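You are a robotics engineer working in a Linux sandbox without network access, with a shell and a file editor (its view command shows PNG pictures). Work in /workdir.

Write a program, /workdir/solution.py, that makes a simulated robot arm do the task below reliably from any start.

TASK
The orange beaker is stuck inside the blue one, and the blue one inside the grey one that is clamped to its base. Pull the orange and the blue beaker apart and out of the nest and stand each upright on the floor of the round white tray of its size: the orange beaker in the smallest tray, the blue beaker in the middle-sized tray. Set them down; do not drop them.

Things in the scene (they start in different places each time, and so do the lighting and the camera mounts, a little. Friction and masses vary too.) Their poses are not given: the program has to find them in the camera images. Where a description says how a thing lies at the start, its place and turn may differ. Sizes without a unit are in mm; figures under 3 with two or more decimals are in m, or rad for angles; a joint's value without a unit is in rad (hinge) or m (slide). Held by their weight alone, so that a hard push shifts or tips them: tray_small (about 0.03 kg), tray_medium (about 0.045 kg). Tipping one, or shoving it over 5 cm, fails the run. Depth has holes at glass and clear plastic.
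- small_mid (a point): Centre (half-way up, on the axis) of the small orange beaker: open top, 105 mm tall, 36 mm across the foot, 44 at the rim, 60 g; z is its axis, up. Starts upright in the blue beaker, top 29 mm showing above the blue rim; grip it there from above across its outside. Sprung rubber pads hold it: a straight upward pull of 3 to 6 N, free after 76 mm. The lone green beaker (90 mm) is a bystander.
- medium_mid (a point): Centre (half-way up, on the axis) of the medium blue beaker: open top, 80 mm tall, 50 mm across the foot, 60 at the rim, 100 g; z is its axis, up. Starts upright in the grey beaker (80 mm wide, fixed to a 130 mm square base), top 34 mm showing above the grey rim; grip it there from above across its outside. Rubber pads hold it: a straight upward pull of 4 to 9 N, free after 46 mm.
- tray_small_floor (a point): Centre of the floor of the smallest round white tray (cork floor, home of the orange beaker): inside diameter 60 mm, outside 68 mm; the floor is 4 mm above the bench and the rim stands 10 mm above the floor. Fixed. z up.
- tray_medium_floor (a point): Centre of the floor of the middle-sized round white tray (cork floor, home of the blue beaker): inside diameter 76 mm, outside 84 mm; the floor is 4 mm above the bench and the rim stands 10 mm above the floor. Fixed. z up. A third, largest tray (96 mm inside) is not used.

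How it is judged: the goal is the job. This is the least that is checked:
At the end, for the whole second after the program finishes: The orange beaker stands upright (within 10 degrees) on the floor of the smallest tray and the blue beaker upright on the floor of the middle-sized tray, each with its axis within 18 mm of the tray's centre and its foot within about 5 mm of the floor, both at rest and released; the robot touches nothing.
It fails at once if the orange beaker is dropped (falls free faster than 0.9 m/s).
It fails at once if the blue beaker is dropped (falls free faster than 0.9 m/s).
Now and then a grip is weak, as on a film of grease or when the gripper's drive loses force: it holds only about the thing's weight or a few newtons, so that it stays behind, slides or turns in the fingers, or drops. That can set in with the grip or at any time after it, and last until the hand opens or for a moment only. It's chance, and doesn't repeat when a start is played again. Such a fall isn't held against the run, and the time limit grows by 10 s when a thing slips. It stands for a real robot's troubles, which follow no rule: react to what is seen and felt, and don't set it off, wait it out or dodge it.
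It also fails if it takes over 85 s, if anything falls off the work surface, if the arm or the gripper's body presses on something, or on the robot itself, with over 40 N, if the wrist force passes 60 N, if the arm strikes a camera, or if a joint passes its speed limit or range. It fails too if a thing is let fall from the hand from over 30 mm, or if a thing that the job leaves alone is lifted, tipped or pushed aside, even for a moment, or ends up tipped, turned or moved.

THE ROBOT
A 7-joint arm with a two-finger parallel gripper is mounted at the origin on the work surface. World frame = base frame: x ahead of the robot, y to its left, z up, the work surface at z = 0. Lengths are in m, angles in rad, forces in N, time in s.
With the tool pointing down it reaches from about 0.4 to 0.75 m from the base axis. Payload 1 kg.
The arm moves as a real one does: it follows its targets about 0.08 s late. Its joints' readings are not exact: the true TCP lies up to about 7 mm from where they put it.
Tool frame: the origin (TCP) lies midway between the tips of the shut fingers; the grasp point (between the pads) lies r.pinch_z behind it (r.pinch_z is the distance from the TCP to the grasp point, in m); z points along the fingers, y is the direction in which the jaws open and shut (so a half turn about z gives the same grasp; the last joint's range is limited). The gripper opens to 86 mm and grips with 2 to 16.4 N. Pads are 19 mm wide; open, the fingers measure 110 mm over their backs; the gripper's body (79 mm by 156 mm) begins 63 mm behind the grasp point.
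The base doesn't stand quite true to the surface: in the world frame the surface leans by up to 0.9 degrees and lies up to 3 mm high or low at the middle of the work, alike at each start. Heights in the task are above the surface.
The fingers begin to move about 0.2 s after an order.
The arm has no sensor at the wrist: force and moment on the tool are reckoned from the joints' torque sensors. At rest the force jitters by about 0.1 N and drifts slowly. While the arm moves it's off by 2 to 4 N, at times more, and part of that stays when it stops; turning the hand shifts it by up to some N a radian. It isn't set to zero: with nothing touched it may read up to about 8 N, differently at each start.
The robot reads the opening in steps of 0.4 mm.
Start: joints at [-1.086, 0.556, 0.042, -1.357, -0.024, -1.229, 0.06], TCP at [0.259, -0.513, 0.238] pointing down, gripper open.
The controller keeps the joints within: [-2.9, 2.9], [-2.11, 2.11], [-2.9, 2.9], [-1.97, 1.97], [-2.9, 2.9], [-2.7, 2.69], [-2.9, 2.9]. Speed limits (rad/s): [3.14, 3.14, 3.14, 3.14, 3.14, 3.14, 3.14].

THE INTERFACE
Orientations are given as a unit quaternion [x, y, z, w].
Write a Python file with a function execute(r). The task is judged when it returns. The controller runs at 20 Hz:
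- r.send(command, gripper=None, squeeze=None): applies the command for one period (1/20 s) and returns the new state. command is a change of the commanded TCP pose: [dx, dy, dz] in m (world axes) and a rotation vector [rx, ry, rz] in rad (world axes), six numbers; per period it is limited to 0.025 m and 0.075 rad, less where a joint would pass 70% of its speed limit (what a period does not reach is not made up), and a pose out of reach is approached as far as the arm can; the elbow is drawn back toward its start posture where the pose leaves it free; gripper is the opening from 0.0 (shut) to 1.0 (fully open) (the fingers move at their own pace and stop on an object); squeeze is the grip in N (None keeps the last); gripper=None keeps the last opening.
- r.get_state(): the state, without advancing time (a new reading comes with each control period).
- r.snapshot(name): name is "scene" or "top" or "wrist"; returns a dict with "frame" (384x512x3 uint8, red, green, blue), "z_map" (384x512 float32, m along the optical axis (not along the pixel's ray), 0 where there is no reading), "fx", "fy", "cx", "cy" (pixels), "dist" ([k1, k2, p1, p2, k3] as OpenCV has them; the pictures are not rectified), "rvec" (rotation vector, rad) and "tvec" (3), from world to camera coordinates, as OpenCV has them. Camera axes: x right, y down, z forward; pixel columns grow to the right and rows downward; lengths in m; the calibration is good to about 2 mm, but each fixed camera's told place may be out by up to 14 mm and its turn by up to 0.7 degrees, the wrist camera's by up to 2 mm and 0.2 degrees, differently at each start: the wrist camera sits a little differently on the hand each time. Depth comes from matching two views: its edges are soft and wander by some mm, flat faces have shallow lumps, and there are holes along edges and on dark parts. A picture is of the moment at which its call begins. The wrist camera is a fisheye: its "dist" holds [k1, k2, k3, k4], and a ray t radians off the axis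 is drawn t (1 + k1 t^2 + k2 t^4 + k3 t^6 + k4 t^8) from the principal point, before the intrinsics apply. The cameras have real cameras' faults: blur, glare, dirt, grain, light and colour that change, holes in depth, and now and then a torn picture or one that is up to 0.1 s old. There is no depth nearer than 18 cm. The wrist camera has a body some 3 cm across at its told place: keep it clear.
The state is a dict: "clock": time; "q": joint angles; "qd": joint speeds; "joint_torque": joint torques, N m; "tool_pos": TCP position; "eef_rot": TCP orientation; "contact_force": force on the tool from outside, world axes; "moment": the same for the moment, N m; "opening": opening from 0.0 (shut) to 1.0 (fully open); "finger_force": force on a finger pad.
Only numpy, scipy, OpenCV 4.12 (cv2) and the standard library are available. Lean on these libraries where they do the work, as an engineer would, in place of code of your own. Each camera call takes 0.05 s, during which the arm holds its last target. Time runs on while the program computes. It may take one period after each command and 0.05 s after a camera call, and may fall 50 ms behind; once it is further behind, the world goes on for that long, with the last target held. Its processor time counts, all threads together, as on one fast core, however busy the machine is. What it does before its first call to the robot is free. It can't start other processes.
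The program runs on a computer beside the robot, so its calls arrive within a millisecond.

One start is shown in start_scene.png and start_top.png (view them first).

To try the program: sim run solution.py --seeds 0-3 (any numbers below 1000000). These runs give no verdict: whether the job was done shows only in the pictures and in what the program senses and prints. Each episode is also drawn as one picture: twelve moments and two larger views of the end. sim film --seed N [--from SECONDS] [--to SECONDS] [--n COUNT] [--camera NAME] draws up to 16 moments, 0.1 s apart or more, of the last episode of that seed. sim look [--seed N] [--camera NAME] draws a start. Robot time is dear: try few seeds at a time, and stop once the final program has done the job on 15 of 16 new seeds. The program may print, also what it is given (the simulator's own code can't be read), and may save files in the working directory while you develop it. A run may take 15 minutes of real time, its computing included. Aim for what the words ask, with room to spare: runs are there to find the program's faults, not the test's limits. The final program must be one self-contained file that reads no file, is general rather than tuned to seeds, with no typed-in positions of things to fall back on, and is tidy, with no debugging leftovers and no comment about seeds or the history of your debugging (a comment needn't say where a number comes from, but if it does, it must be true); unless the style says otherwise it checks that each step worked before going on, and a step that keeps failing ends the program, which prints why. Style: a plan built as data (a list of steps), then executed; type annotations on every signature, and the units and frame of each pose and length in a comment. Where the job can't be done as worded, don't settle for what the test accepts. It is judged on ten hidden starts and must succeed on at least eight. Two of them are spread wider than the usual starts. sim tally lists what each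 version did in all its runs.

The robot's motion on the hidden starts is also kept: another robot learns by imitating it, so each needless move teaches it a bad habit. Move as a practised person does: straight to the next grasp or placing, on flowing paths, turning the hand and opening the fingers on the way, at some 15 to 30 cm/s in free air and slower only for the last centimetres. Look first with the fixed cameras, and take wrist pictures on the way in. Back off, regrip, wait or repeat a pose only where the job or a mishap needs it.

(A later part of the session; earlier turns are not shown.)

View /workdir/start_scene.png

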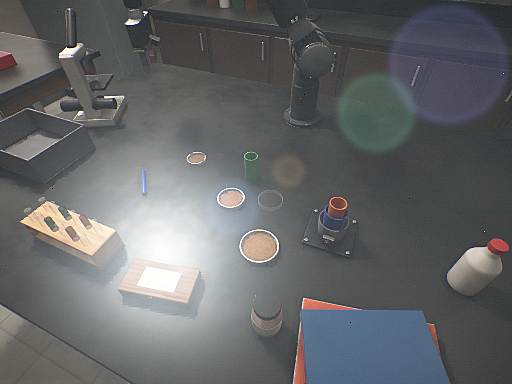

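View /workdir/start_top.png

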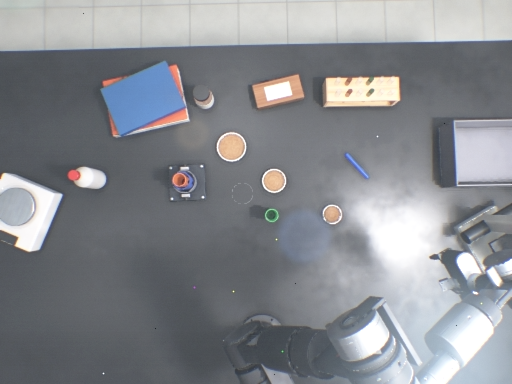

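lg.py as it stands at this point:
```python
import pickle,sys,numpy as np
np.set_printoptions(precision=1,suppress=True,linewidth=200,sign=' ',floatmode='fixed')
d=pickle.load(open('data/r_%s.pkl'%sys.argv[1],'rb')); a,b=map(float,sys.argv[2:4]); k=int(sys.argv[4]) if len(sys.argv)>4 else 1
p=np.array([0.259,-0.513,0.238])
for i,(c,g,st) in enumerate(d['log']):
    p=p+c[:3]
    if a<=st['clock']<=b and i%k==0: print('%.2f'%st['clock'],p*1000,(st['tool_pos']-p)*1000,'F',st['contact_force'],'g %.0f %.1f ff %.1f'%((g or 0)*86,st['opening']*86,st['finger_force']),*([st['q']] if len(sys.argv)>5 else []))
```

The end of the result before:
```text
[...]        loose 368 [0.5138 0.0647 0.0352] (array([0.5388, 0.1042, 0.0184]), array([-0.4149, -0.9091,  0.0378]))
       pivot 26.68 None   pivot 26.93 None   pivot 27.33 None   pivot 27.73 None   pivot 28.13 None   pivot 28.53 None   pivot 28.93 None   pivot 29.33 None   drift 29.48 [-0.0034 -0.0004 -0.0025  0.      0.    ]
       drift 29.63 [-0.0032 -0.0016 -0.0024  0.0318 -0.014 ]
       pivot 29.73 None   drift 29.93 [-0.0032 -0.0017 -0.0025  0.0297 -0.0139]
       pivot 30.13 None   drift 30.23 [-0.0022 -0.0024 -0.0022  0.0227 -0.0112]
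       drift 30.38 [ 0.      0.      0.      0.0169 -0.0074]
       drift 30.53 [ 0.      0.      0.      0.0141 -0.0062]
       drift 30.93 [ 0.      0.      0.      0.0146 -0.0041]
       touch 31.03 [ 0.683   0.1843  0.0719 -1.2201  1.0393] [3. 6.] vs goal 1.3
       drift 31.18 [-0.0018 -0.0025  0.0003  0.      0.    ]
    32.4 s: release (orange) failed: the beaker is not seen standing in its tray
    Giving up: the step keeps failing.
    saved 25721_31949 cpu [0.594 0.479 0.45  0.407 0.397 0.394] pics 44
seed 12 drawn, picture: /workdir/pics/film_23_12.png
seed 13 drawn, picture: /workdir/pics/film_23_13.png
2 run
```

```bash
cd /workdir; sim film --seed 12 --from 5.6 --to 16 --n 16; sim film --seed 13 --from 17.5 --to 33 --n 16; python3 lg.py 25720_31948 7 15 2 q; python3 lg.py 25721_31949 17 32.5 4 q
```

```text
picture: /workdir/pics/part_0_12.png
picture: /workdir/pics/part_1_13.png
7.15 [644.2 -33.9 175.0] [ 0.3  0.2  0.2] F [ 3.2  0.6  1.0] g 68 67.8 ff 0.0 [-0.1  0.7  0.2 -1.2 -0.1 -1.2  0.1]
7.64 [644.6 -33.8 175.0] [-0.2 -0.4  0.5] F [ 1.8  0.2  1.4] g 68 67.8 ff 0.0 [-0.1  0.7  0.2 -1.2 -0.1 -1.2  0.1]
7.74 [646.7 -33.6 175.0] [-1.8 -0.1  3.3] F [ 0.9  0.2  0.1] g 68 67.8 ff 0.0 [-0.1  0.7  0.2 -1.2 -0.1 -1.2  0.1]
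7.84 [651.9 -32.9 175.0] [-3.2 -2.2  7.6] F [ 1.5 -0.1  0.8] g 68 67.8 ff 0.0 [-0.1  0.7  0.2 -1.2 -0.1 -1.2  0.1]
7.94 [660.4 -31.9 174.9] [-6.1 -1.2  7.5] F [ 0.7  0.3  0.7] g 68 67.8 ff 0.0 [-0.1  0.8  0.2 -1.1 -0.1 -1.3  0.1]
8.04 [671.4 -30.6 172.9] [-6.9  0.8  9.6] F [ 1.2  0.9  1.7] g 68 67.8 ff 0.0 [-0.1  0.8  0.2 -1.0 -0.2 -1.4  0.1]
8.14 [683.4 -29.2 166.3] [-6.3 -0.5 13.5] F [ 1.1  0.6  1.7] g 68 67.8 ff 0.0 [-0.1  0.9  0.3 -0.8 -0.2 -1.6  0.1]
8.24 [695.0 -27.8 154.3] [-5.8 -4.0 16.2] F [ 1.5  0.8  1.5] g 68 67.8 ff 0.0 [-0.1  1.0  0.3 -0.6 -0.3 -1.7  0.1]
8.34 [704.8 -26.6 139.0] [-6.2 -4.4 19.8] F [ 0.6 -1.5  2.1] g 68 67.8 ff 0.0 [-0.1  1.2  0.4 -0.4 -0.4 -1.9  0.0]
8.44 [711.5 -25.8 123.0] [-10.1   4.8  25.2] F [ 1.2  2.0 -0.6] g 68 67.8 ff 0.0 [-0.1  1.2  0.6 -0.3 -0.5 -2.0  0.0]
8.54 [714.9 -25.4 107.0] [-10.0   5.3  40.4] F [ 2.0  2.4  1.0] g 68 67.8 ff 0.0 [-0.1  1.2  0.8 -0.3 -0.8 -2.0  0.0]
8.64 [717.0 -26.4  84.0] [-11.1   3.7  51.7] F [ 1.9  1.3  3.1] g 68 67.8 ff 0.0 [-0.1  1.2  1.0 -0.3 -1.0 -2.1  0.0]
8.74 [717.1 -26.4  68.0] [-11.8   2.7  52.6] F [ 2.4  0.4  2.7] g 68 67.8 ff 0.0 [-0.2  1.3  1.1 -0.3 -1.0 -2.1  0.0]
8.84 [719.4 -27.0  44.1] [-11.5   1.0  63.1] F [ 0.3 -0.5  2.3] g 68 67.8 ff 0.0 [-0.2  1.3  1.1 -0.3 -1.0 -2.0  0.0]
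8.94 [721.0 -27.0  21.8] [-12.6   2.1  62.2] F [ 1.6  0.7  0.5] g 68 67.8 ff 0.0 [-0.2  1.3  1.2 -0.3 -1.1 -2.0  0.0]
9.04 [722.8 -27.1   0.2] [-14.4   6.6  65.5] F [-0.4  3.8 -0.1] g 68 67.8 ff 0.0 [-0.2  1.3  1.3 -0.4 -1.2 -2.0  0.0]
9.14 [722.8 -27.1 -10.1] [-12.0   2.5  59.0] F [ 2.5  0.8  1.1] g 68 67.8 ff 0.0 [-0.2  1.4  1.3 -0.3 -1.2 -2.0  0.0]
9.24 [722.8 -27.1 -15.0] [-12.1   1.8  55.1] F [ 2.9 -2.5  2.7] g 0 67.8 ff 0.0 [-0.2  1.4  1.3 -0.4 -1.3 -2.0  0.0]
9.34 [723.7 -27.4 -20.3] [-13.7   5.1  55.3] F [ 0.7  0.8 -0.2] g 0 67.8 ff 0.0 [-0.2  1.4  1.4 -0.4 -1.3 -2.0  0.0]
9.44 [724.6 -27.7 -24.3] [-13.1   5.3  56.7] F [ 1.9  1.1 -0.5] g 0 63.9 ff 0.0 [-0.2  1.4  1.4 -0.3 -1.4 -2.0  0.0]
9.54 [725.5 -28.1 -27.9] [-14.9   4.0  56.6] F [ 2.2  0.1  1.0] g 0 48.1 ff 0.0 [-0.2  1.4  1.5 -0.3 -1.5 -2.1  0.0]
9.64 [725.5 -28.1 -27.9] [-15.3   2.4  54.7] F [ 1.7 -0.7  5.7] g 0 39.8 ff 16.5 [-0.2  1.4  1.6 -0.3 -1.5 -2.1  0.0]
9.74 [725.5 -28.1 -27.5] [-15.3   2.6  54.4] F [ 1.1  0.0  4.8] g 0 39.8 ff 16.4 [-0.2  1.4  1.6 -0.3 -1.5 -2.1  0.0]
9.84 [726.8 -28.1 -29.1] [-17.5   1.9  57.7] F [ 1.6 -0.5  2.2] g 0 39.8 ff 16.0 [-0.2  1.4  1.6 -0.3 -1.6 -2.1  0.0]
9.94 [726.8 -28.1 -23.7] [-19.5   5.1  51.0] F [ 0.9 -0.7  6.4] g 0 39.8 ff 16.6 [-0.2  1.5  1.7 -0.3 -1.7 -2.1  0.0]
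10.04 [726.8 -28.1 -15.2] [-20.4   5.7  42.8] F [ 1.8  0.0  0.1] g 0 39.8 ff 16.1 [-0.2  1.5  1.7 -0.3 -1.7 -2.1  0.0]
10.14 [726.8 -28.1  -4.4] [-22.1   5.8  38.4] F [ 2.4  0.2 -2.2] g 0 39.8 ff 16.0 [-0.2  1.5  1.7 -0.3 -1.7 -2.1  0.0]
10.24 [726.8 -28.1   7.0] [-21.5   5.3  42.0] F [ 2.4  1.1 -0.6] g 0 39.8 ff 16.0 [-0.2  1.4  1.7 -0.3 -1.7 -2.1  0.0]
10.34 [726.5 -28.1  19.5] [-21.1   5.1  43.1] F [ 1.4 -1.6  0.4] g 0 39.8 ff 16.0 [-0.2  1.4  1.7 -0.4 -1.7 -2.1  0.0]
10.44 [725.5 -28.1  34.1] [-19.1  10.8  41.1] F [ 2.2  2.7 -0.9] g 0 39.8 ff 16.0 [-0.3  1.4  1.7 -0.5 -1.6 -2.2  0.1]
10.54 [723.5 -28.0  49.0] [-18.7   6.8  42.7] F [ 1.4  0.1  0.2] g 0 39.8 ff 16.0 [-0.4  1.4  1.7 -0.6 -1.5 -2.1  0.2]
10.69 [723.1 -29.8  59.1] [-18.0  -2.9  53.1] F [-0.2 -5.2  4.9] g 0 39.8 ff 16.0 [-0.5  1.3  1.7 -0.8 -1.4 -2.1  0.4]
10.79 [719.7 -29.8  61.7] [-17.6   3.4  48.0] F [ 1.3  0.2 -2.4] g 0 39.8 ff 16.0 [-0.5  1.3  1.7 -1.0 -1.3 -2.0  0.5]
10.89 [716.3 -29.7  61.9] [-16.3   2.0  54.2] F [ 1.4 -0.6  1.6] g 0 39.8 ff 16.0 [-0.6  1.3  1.7 -1.2 -1.2 -1.9  0.6]
10.99 [712.0 -29.6  61.9] [-15.7  -0.4  53.5] F [ 1.1 -0.9  0.1] g 0 39.8 ff 16.0 [-0.7  1.2  1.6 -1.3 -1.2 -1.8  0.7]
11.14 [707.8 -29.5  61.9] [-14.0   3.2  54.3] F [ 5.6  1.3 -0.2] g 0 39.8 ff 16.0 [-0.7  1.2  1.6 -1.5 -1.2 -1.6  0.9]
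11.24 [704.4 -29.4  61.9] [-18.1   2.9  53.6] F [ 2.5 -0.1  0.7] g 0 39.8 ff 16.0 [-0.8  1.1  1.6 -1.6 -1.2 -1.5  1.0]
11.34 [703.5 -28.1  59.4] [-20.7   0.6  56.5] F [ 0.5 -0.4  0.7] g 0 39.8 ff 16.0 [-0.8  1.0  1.5 -1.7 -1.2 -1.4  1.1]
11.49 [698.4 -27.9  59.4] [-21.6   3.3  54.5] F [-4.6 -1.6  1.2] g 0 39.8 ff 16.0 [-0.8  1.0  1.5 -1.8 -1.3 -1.3  1.2]
11.59 [695.0 -27.9  59.4] [-19.1   1.2  54.0] F [-1.8  0.7  0.9] g 0 39.8 ff 16.0 [-0.8  0.9  1.4 -1.9 -1.3 -1.2  1.4]
11.69 [691.7 -27.8  59.4] [-18.4  -1.1  53.1] F [ 0.6  1.4  3.3] g 0 39.8 ff 16.0 [-0.8  0.9  1.3 -1.9 -1.4 -1.1  1.5]
11.79 [687.4 -27.7  59.4] [-19.1  -2.8  46.7] F [-0.2 -0.3  0.5] g 0 39.8 ff 16.0 [-0.7  0.8  1.1 -2.0 -1.4 -1.0  1.6]
11.94 [683.2 -27.5  59.4] [-9.8 11.5 47.8] F [ 6.9  2.8  2.1] g 0 39.8 ff 16.0 [-0.5  0.7  0.9 -2.0 -1.4 -0.8  1.7]
12.04 [679.8 -27.5  59.4] [-15.0   0.8  41.0] F [ 1.6 -1.5 -1.9] g 0 39.8 ff 16.0 [-0.4  0.7  0.7 -2.0 -1.5 -0.7  1.8]
12.14 [676.4 -27.4  59.4] [-11.7  10.7  43.5] F [ 1.3  1.0  0.3] g 0 39.8 ff 16.0 [-0.2  0.7  0.5 -2.0 -1.5 -0.6  1.9]
12.29 [671.3 -27.2  59.4] [-10.3  17.3  46.5] F [-0.7  7.2 -1.2] g 0 39.8 ff 16.0 [-0.0  0.7  0.3 -2.0 -1.7 -0.6  2.1]
12.39 [667.9 -27.1  59.4] [-11.1   7.4  46.9] F [-2.6 -1.0 -0.1] g 0 39.8 ff 16.0 [ 0.1  0.7  0.1 -2.0 -1.7 -0.6  2.3]
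12.49 [664.7 -27.1  59.4] [-9.6 13.6 45.7] F [ 2.8  2.3  0.3] g 0 39.8 ff 16.0 [ 0.2  0.7  0.0 -2.0 -1.8 -0.6  2.4]
12.59 [660.3 -27.0  59.4] [-10.0  13.7  43.3] F [ 1.6  2.5 -1.2] g 0 39.8 ff 16.0 [ 0.2  0.8 -0.0 -2.0 -1.8 -0.7  2.6]
12.74 [656.0 -26.8  59.4] [-10.6  14.9  42.9] F [ 0.8 -0.5  2.7] g 0 39.8 ff 16.0 [ 0.3  0.8 -0.0 -2.0 -1.8 -0.8  2.7]
12.84 [651.5 -30.0  61.9] [-10.5  11.0  42.3] F [ 0.9 -0.6  0.5] g 0 39.8 ff 16.0 [ 0.4  0.9 -0.1 -1.9 -1.8 -0.9  2.7]
12.94 [648.8 -30.0  61.9] [-11.1  16.9  38.5] F [ 0.7  3.5 -1.6] g 0 39.8 ff 16.1 [ 0.4  0.9 -0.1 -1.9 -1.7 -1.0  2.7]
13.09 [646.3 -29.9  59.6] [-12.2  18.3  34.7] F [-0.6  3.7 -3.6] g 0 39.8 ff 16.1 [ 0.4  1.0 -0.1 -1.9 -1.6 -1.1  2.8]
13.19 [645.8 -29.9  52.3] [-11.3  13.8  46.3] F [ 2.6  2.7  1.2] g 0 39.8 ff 16.0 [ 0.4  1.0 -0.1 -1.8 -1.6 -1.2  2.8]
13.29 [645.7 -29.9  40.4] [-11.8  12.3  46.7] F [ 1.2  2.3 -0.9] g 0 39.8 ff 16.0 [ 0.5  1.1 -0.1 -1.8 -1.6 -1.2  2.8]
13.39 [645.7 -29.9  26.7] [-13.0  12.7  49.6] F [ 0.1  0.4  2.5] g 0 39.8 ff 16.0 [ 0.5  1.1 -0.1 -1.8 -1.6 -1.2  2.8]
13.49 [644.1 -32.8  19.9] [-12.0  14.3  41.4] F [-0.6 -1.1  1.9] g 0 39.8 ff 16.0 [ 0.5  1.1 -0.1 -1.7 -1.5 -1.2  2.8]
13.59 [644.1 -32.8  13.4] [-14.1  11.2  43.2] F [-0.5 -0.7  3.4] g 0 39.8 ff 16.0 [ 0.5  1.2 -0.1 -1.7 -1.5 -1.2  2.8]
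13.69 [646.6 -32.2  11.4] [-15.0   7.9  43.5] F [-0.8  0.7  5.0] g 68 39.8 ff 15.9 [ 0.5  1.2 -0.1 -1.7 -1.5 -1.2  2.8]
13.79 [646.6 -32.2  11.4] [-12.3   8.4  43.5] F [ 0.2  1.5  5.3] g 68 39.8 ff 15.9 [ 0.5  1.2 -0.1 -1.7 -1.5 -1.2  2.8]
13.89 [646.6 -32.2  11.4] [-12.7   9.6  40.0] F [ 0.5  1.5  1.2] g 68 43.8 ff 0.0 [ 0.5  1.2 -0.1 -1.7 -1.5 -1.2  2.8]
13.99 [646.6 -32.2  11.5] [-13.8  10.7  38.0] F [ 0.9  0.5  2.0] g 68 59.9 ff 0.0 [ 0.5  1.2 -0.1 -1.7 -1.5 -1.2  2.8]
14.09 [646.6 -32.2  13.5] [-14.1   9.4  36.9] F [ 0.4  0.3  2.0] g 68 67.1 ff 0.0 [ 0.5  1.2 -0.1 -1.7 -1.4 -1.2  2.8]
14.19 [646.6 -32.2  20.1] [-13.9   9.3  32.6] F [-0.2  0.2  1.3] g 68 67.8 ff 0.0 [ 0.5  1.2 -0.1 -1.6 -1.4 -1.2  2.8]
14.29 [646.6 -32.2  32.1] [-16.0   8.7  24.7] F [-0.1  1.1  0.0] g 68 67.8 ff 0.0 [ 0.5  1.2 -0.2 -1.6 -1.4 -1.2  2.7]
14.39 [646.6 -32.2  47.4] [-16.0   8.4  23.4] F [ 0.3  0.0  1.5] g 68 67.8 ff 0.0 [ 0.5  1.2 -0.2 -1.6 -1.4 -1.2  2.7]
14.49 [646.6 -32.2  63.4] [-14.0   9.0  25.6] F [-1.2 -0.5  1.0] g 68 67.8 ff 0.0 [ 0.5  1.2 -0.2 -1.6 -1.4 -1.2  2.7]
14.59 [646.6 -32.2  79.4] [-11.7  10.2  29.0] F [ 1.2  1.9  1.4] g 68 67.8 ff 0.0 [ 0.6  1.1 -0.2 -1.6 -1.4 -1.2  2.7]
14.69 [646.6 -32.2  95.4] [-12.7   9.9  28.8] F [ 1.1  0.9  0.2] g 68 67.8 ff 0.0 [ 0.6  1.1 -0.2 -1.6 -1.3 -1.2  2.6]
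14.79 [646.6 -32.2 111.3] [-13.2   9.5  29.0] F [ 1.5  0.7  0.3] g 68 67.8 ff 0.0 [ 0.6  1.1 -0.2 -1.7 -1.3 -1.2  2.6]
14.89 [646.6 -32.2 128.4] [-13.3   9.4  27.7] F [ 0.6  0.9 -0.3] g 68 67.8 ff 0.0 [ 0.6  1.1 -0.2 -1.7 -1.3 -1.2  2.6]
17.07 [ 979.1    7.1  110.2] [-477.2   52.5   57.7] F [ 2.4  2.4  0.9] g 68 67.8 ff 0.0 [-0.8  0.7  1.6 -2.0 -0.7 -1.4  0.9]
17.27 [ 971.6    7.3  111.0] [-486.8   49.0   52.6] F [-3.0 -4.4  0.7] g 68 67.8 ff 0.0 [-0.7  0.5  1.3 -2.0 -0.6 -1.2  0.7]
17.64 [ 976.1    6.2  113.4] [-490.7   57.6   52.4] F [ 0.5 -0.3  2.6] g 68 67.8 ff 0.0 [-0.6  0.5  1.1 -2.0 -0.5 -1.1  0.6]
18.05 [ 980.4    4.7  115.9] [-482.0   58.2   52.3] F [ 4.0  1.3  2.1] g 68 67.8 ff 0.0 [-0.5  0.5  1.0 -1.9 -0.5 -1.1  0.6]
18.25 [ 983.8    1.5  118.0] [-479.9   60.0   55.0] F [ 1.2 -0.3  1.6] g 68 67.8 ff 0.0 [-0.5  0.4  1.0 -1.9 -0.5 -1.0  0.5]
18.45 [986.7  -4.0 119.9] [-480.5   59.3   55.2] F [ 1.2 -1.1  0.9] g 68 67.8 ff 0.0 [-0.4  0.4  0.7 -2.0 -0.4 -0.9  0.2]
18.65 [989.6  -9.8 121.7] [-483.5   62.3   55.2] F [ 0.4  1.1  0.8] g 68 67.8 ff 0.0 [-0.2  0.3  0.4 -2.0 -0.2 -0.7 -0.1]
18.85 [989.8 -14.1 121.7] [-481.2   61.6   56.1] F [ 2.4  0.2  2.7] g 68 67.8 ff 0.0 [-0.1  0.3  0.2 -2.0 -0.0 -0.6 -0.4]
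19.05 [989.9 -18.4 121.7] [-481.3   62.7   58.0] F [ 1.7 -2.0  1.1] g 68 67.8 ff 0.0 [-0.1  0.3  0.1 -2.0  0.3 -0.6 -0.9]
19.25 [990.1 -22.8 121.1] [-479.8   62.1   61.1] F [ 1.2 -0.6  0.1] g 68 67.8 ff 0.0 [-0.2  0.3  0.1 -2.0  0.5 -0.6 -1.3]
19.45 [990.2 -27.1 107.6] [-480.3   58.5   67.0] F [ 1.9 -1.2  2.0] g 68 67.8 ff 0.0 [-0.3  0.4  0.1 -2.0  0.7 -0.6 -1.7]
19.65 [990.4 -31.4  77.7] [-480.6   59.8   70.1] F [ 2.6 -0.9  0.5] g 68 67.8 ff 0.0 [-0.4  0.5  0.2 -2.0  0.9 -0.7 -2.0]
19.85 [990.5 -34.1  45.7] [-482.5   55.4   66.5] F [ 2.4 -1.6  1.0] g 68 67.8 ff 0.0 [-0.5  0.6  0.2 -1.9  0.9 -0.7 -2.2]
20.05 [990.5 -34.7  13.7] [-481.3   56.8   67.8] F [ 3.5  0.2  0.5] g 68 67.8 ff 0.0 [-0.5  0.7  0.2 -1.9  1.0 -0.7 -2.4]
20.25 [990.5 -34.7 -18.2] [-480.1   55.1   67.1] F [ 2.8 -2.1  0.1] g 68 67.8 ff 0.0 [-0.6  0.7  0.2 -1.9  1.0 -0.7 -2.5]
20.45 [990.5 -34.7 -41.5] [-482.2   55.4   60.9] F [ 3.3 -2.6 -0.3] g 68 67.8 ff 0.0 [-0.6  0.8  0.3 -1.9  1.1 -0.7 -2.5]
20.65 [990.5 -34.7 -46.2] [-479.3   60.8   62.8] F [-0.8 -4.8 22.2] g 0 67.8 ff 10.8 [-0.6  0.8  0.3 -1.9  1.1 -0.7 -2.6]
20.85 [987.5 -30.1 -37.0] [-477.6   57.9   52.4] F [ 2.5 -1.5  5.0] g 68 43.4 ff 16.0 [-0.6  0.8  0.3 -1.9  1.1 -0.7 -2.5]
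21.05 [984.6 -30.2 -41.4] [-479.3   56.7   55.2] F [ 3.4 -3.5 -0.4] g 68 66.0 ff 0.8 [-0.6  0.8  0.2 -1.9  1.1 -0.7 -2.6]
21.25 [984.6 -30.2 -22.8] [-484.2   58.0   43.9] F [ 1.8 -2.2 -0.4] g 68 67.8 ff 0.0 [-0.6  0.8  0.2 -1.9  1.1 -0.7 -2.5]
21.45 [984.6 -30.2   8.5] [-483.0   57.8   43.4] F [ 3.3 -1.9 -0.6] g 68 67.8 ff 0.0 [-0.5  0.7  0.2 -1.9  1.1 -0.7 -2.5]
21.65 [984.6 -30.2  40.5] [-485.3   58.9   43.2] F [ 3.3 -2.5 -0.9] g 68 67.8 ff 0.0 [-0.5  0.7  0.2 -1.9  1.0 -0.8 -2.4]
21.85 [984.6 -30.2  72.5] [-487.3   59.8   42.7] F [ 3.1 -2.1 -0.4] g 68 67.8 ff 0.0 [-0.5  0.6  0.2 -1.9  1.0 -0.8 -2.3]
22.05 [984.6 -30.2 102.5] [-487.4   60.0   44.3] F [ 2.9 -2.5 -0.6] g 68 67.8 ff 0.0 [-0.5  0.5  0.2 -1.9  1.0 -0.9 -2.2]
22.25 [989.8 -31.9 117.5] [-486.2   59.4   51.9] F [ 2.9 -2.1  1.2] g 68 67.8 ff 0.0 [-0.5  0.5  0.1 -1.9  0.9 -0.9 -2.2]
22.81 [989.8 -31.9 118.1] [-484.0   57.7   54.6] F [ 3.2 -1.9 -0.2] g 68 67.8 ff 0.0 [-0.5  0.5  0.1 -1.9  0.9 -0.9 -2.2]
24.03 [989.8 -31.9 118.0] [-483.9   57.1   54.7] F [ 2.2 -2.4 -0.7] g 68 67.8 ff 0.0 [-0.5  0.5  0.1 -1.9  0.9 -0.9 -2.2]
24.23 [990.1 -29.8 109.4] [-482.6   53.6   60.2] F [ 1.8 -2.1 -0.5] g 68 67.8 ff 0.0 [-0.5  0.5  0.1 -1.9  0.9 -0.9 -2.2]
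24.43 [991.2 -23.2  82.1] [-480.2   52.4   68.4] F [ 3.0 -2.8  0.6] g 68 67.8 ff 0.0 [-0.4  0.5  0.1 -1.9  0.9 -0.8 -2.1]
24.63 [992.3 -17.1  50.1] [-479.9   56.7   69.5] F [ 3.6 -1.4  0.3] g 68 67.8 ff 0.0 [-0.3  0.5  0.1 -1.9  0.8 -0.7 -2.0]
24.83 [992.5 -15.6  18.1] [-479.9   58.3   68.9] F [ 3.1 -1.1  1.0] g 68 67.8 ff 0.0 [-0.2  0.6  0.1 -1.9  0.8 -0.6 -2.0]
25.03 [992.5 -15.6 -13.8] [-480.2   56.2   67.9] F [ 2.3 -1.1  1.2] g 68 67.8 ff 0.0 [-0.2  0.6  0.1 -1.9  0.9 -0.5 -2.0]
25.23 [992.5 -15.6 -37.8] [-480.3   55.6   62.3] F [ 2.8 -3.1  1.1] g 68 67.8 ff 0.0 [-0.3  0.7  0.1 -1.9  0.9 -0.5 -2.1]
25.43 [992.5 -15.6 -43.0] [-480.9   56.8   57.7] F [ 2.1 -4.3 12.0] g 0 67.8 ff 0.2 [-0.3  0.7  0.1 -1.9  0.9 -0.5 -2.2]
25.63 [992.5 -15.6 -43.0] [-480.9   57.0   57.7] F [ 2.2 -3.8 12.8] g 0 48.1 ff 0.0 [-0.3  0.7  0.1 -1.9  0.9 -0.5 -2.2]
25.83 [992.5 -15.6 -42.7] [-480.9   56.9   57.3] F [ 1.9 -3.5 12.8] g 0 42.0 ff 16.0 [-0.3  0.7  0.1 -1.9  0.9 -0.5 -2.2]
26.03 [992.5 -15.6 -35.2] [-481.1   56.9   49.8] F [ 4.0 -2.4  4.5] g 0 42.0 ff 16.0 [-0.3  0.7  0.1 -1.9  0.9 -0.5 -2.2]
26.23 [992.5 -15.6 -15.8] [-484.5   57.7   44.6] F [ 3.5 -1.7 -0.8] g 0 42.0 ff 15.9 [-0.2  0.7  0.1 -1.9  0.9 -0.5 -2.1]
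26.43 [993.0 -15.2   8.1] [-486.7   57.7   44.7] F [ 2.2 -0.7 -0.4] g 0 42.0 ff 15.9 [-0.2  0.6  0.1 -1.9  0.9 -0.6 -2.0]
26.63 [998.2 -10.9  40.6] [-489.9   54.1   40.1] F [ 1.9 -2.1 -0.2] g 0 42.0 ff 15.9 [-0.1  0.6  0.0 -1.9  0.8 -0.6 -1.9]
26.88 [1008.1   -1.3   52.0] [-490.9   54.9   54.7] F [ 4.0 -0.2  0.0] g 0 42.0 ff 16.0 [ 0.1  0.6 -0.1 -1.9  0.7 -0.6 -1.6]
27.13 [ 1018.9    10.9    51.0] [-489.7   54.4   58.4] F [ 3.0 -1.1  1.7] g 0 42.0 ff 15.9 [ 0.3  0.6 -0.3 -1.8  0.6 -0.6 -1.2]
27.38 [ 1031.3    21.9    50.8] [-488.5   61.3   55.6] F [ 6.1  3.4 -0.6] g 0 42.0 ff 16.0 [ 0.4  0.7 -0.4 -1.6  0.5 -0.7 -0.9]
27.58 [ 1041.2    30.1    50.8] [-491.3   59.2   55.7] F [ 1.3  0.2  0.6] g 0 42.0 ff 16.0 [ 0.5  0.8 -0.5 -1.5  0.4 -0.8 -0.6]
27.83 [ 1053.5    39.9    50.5] [-495.3   58.5   56.2] F [-5.6 -2.1  1.8] g 0 42.0 ff 15.9 [ 0.5  0.9 -0.5 -1.4  0.4 -1.0 -0.4]
28.03 [ 1063.3    46.1    49.7] [-490.3   57.5   57.0] F [ 1.8 -0.3  1.5] g 0 42.0 ff 16.0 [ 0.5  0.9 -0.5 -1.2  0.3 -1.2 -0.2]
28.28 [ 1075.8    55.6    49.7] [-488.7   59.5   57.3] F [ 4.0  1.4  1.7] g 0 42.0 ff 16.0 [ 0.4  1.0 -0.4 -1.0  0.3 -1.4  0.0]
28.48 [ 1087.1    64.1    49.7] [-491.3   56.1   56.7] F [ 0.6  0.0  0.8] g 0 42.0 ff 16.0 [ 0.3  1.1 -0.3 -0.9  0.3 -1.6  0.2]
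28.73 [ 1098.3    73.4    49.7] [-489.4   57.0   56.4] F [ 1.3 -1.2  1.9] g 0 42.0 ff 16.0 [ 0.2  1.2 -0.2 -0.7  0.3 -1.7  0.4]
28.98 [ 1110.7    83.6    49.7] [-488.0   53.6   52.8] F [ 4.8 -2.7 -3.2] g 0 42.0 ff 16.0 [ 0.2  1.3 -0.1 -0.4  0.3 -1.9  0.6]
29.18 [ 1121.2    91.5    50.3] [-489.0   56.6   55.2] F [ 1.7  0.8  0.2] g 0 42.0 ff 16.0 [ 0.1  1.4  0.0 -0.2  0.3 -2.1  0.8]
29.43 [ 1133.6   101.7    50.4] [-495.2   51.2   48.3] F [ 2.8 -0.2  0.1] g 0 42.0 ff 16.0 [ 0.1  1.4  0.4 -0.1  0.1 -2.2  0.9]
29.63 [ 1147.0   110.2    53.3] [-502.1   45.6   44.5] F [ 3.7 -1.5  0.6] g 0 42.0 ff 16.0 [-0.0  1.4  0.8 -0.2 -0.2 -2.2  1.0]
29.88 [ 1162.6   122.1    55.7] [-502.3   49.2   44.2] F [ 3.3  1.4  1.3] g 0 42.0 ff 16.0 [-0.1  1.4  0.8 -0.3 -0.0 -2.0  1.2]
30.08 [ 1174.6   131.0    58.2] [-502.1   43.4   43.0] F [ 0.8 -1.1 -0.1] g 0 42.0 ff 16.0 [-0.2  1.3  0.8 -0.5  0.1 -1.9  1.3]
30.33 [ 1179.4   135.5    49.6] [-500.1   48.2   48.4] F [ 2.3  1.1  0.3] g 0 42.0 ff 16.0 [-0.2  1.3  0.8 -0.6  0.2 -1.7  1.3]
30.53 [ 1179.4   135.6    31.0] [-497.2   46.5   55.8] F [ 0.4 -1.1  0.4] g 0 42.0 ff 16.0 [-0.3  1.3  0.7 -0.6  0.2 -1.7  1.3]
30.73 [ 1179.4   135.6    25.4] [-497.4   46.1   49.1] F [ 1.3 -1.7  1.2] g 0 42.0 ff 16.0 [-0.3  1.3  0.7 -0.6  0.3 -1.7  1.3]
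30.93 [ 1179.4   135.6    22.4] [-498.1   47.3   49.7] F [ 2.2 -1.6  2.3] g 0 42.0 ff 15.9 [-0.3  1.3  0.7 -0.6  0.3 -1.7  1.3]
31.13 [ 1176.6   132.5    24.7] [-494.2   50.2   47.3] F [ 3.6  1.1  7.9] g 68 42.0 ff 15.8 [-0.3  1.3  0.7 -0.6  0.3 -1.6  1.3]
31.33 [ 1178.4   135.0    24.4] [-497.7   44.4   45.5] F [ 1.7 -1.4  1.1] g 68 53.5 ff 0.0 [-0.3  1.3  0.7 -0.7  0.3 -1.6  1.3]
31.53 [ 1178.4   135.0    29.1] [-498.0   44.4   41.8] F [ 0.8 -1.8  0.9] g 68 67.8 ff 0.0 [-0.3  1.3  0.7 -0.7  0.3 -1.6  1.3]
31.73 [ 1178.4   135.0    52.5] [-496.1   45.0   36.6] F [ 2.2 -1.6  0.2] g 68 67.8 ff 0.0 [-0.3  1.3  0.7 -0.7  0.3 -1.6  1.3]
31.93 [ 1178.4   135.0    84.4] [-496.3   46.3   38.1] F [ 0.6 -0.6  1.6] g 68 67.8 ff 0.0 [-0.3  1.2  0.7 -0.7  0.3 -1.7  1.3]
32.13 [ 1178.4   135.0   119.4] [-498.5   47.1   34.1] F [ 2.1 -0.7  0.6] g 68 67.8 ff 0.0 [-0.3  1.2  0.7 -0.7  0.3 -1.7  1.3]
```

View /workdir/pics/part_0_12.png

View /workdir/pics/part_1_13.png

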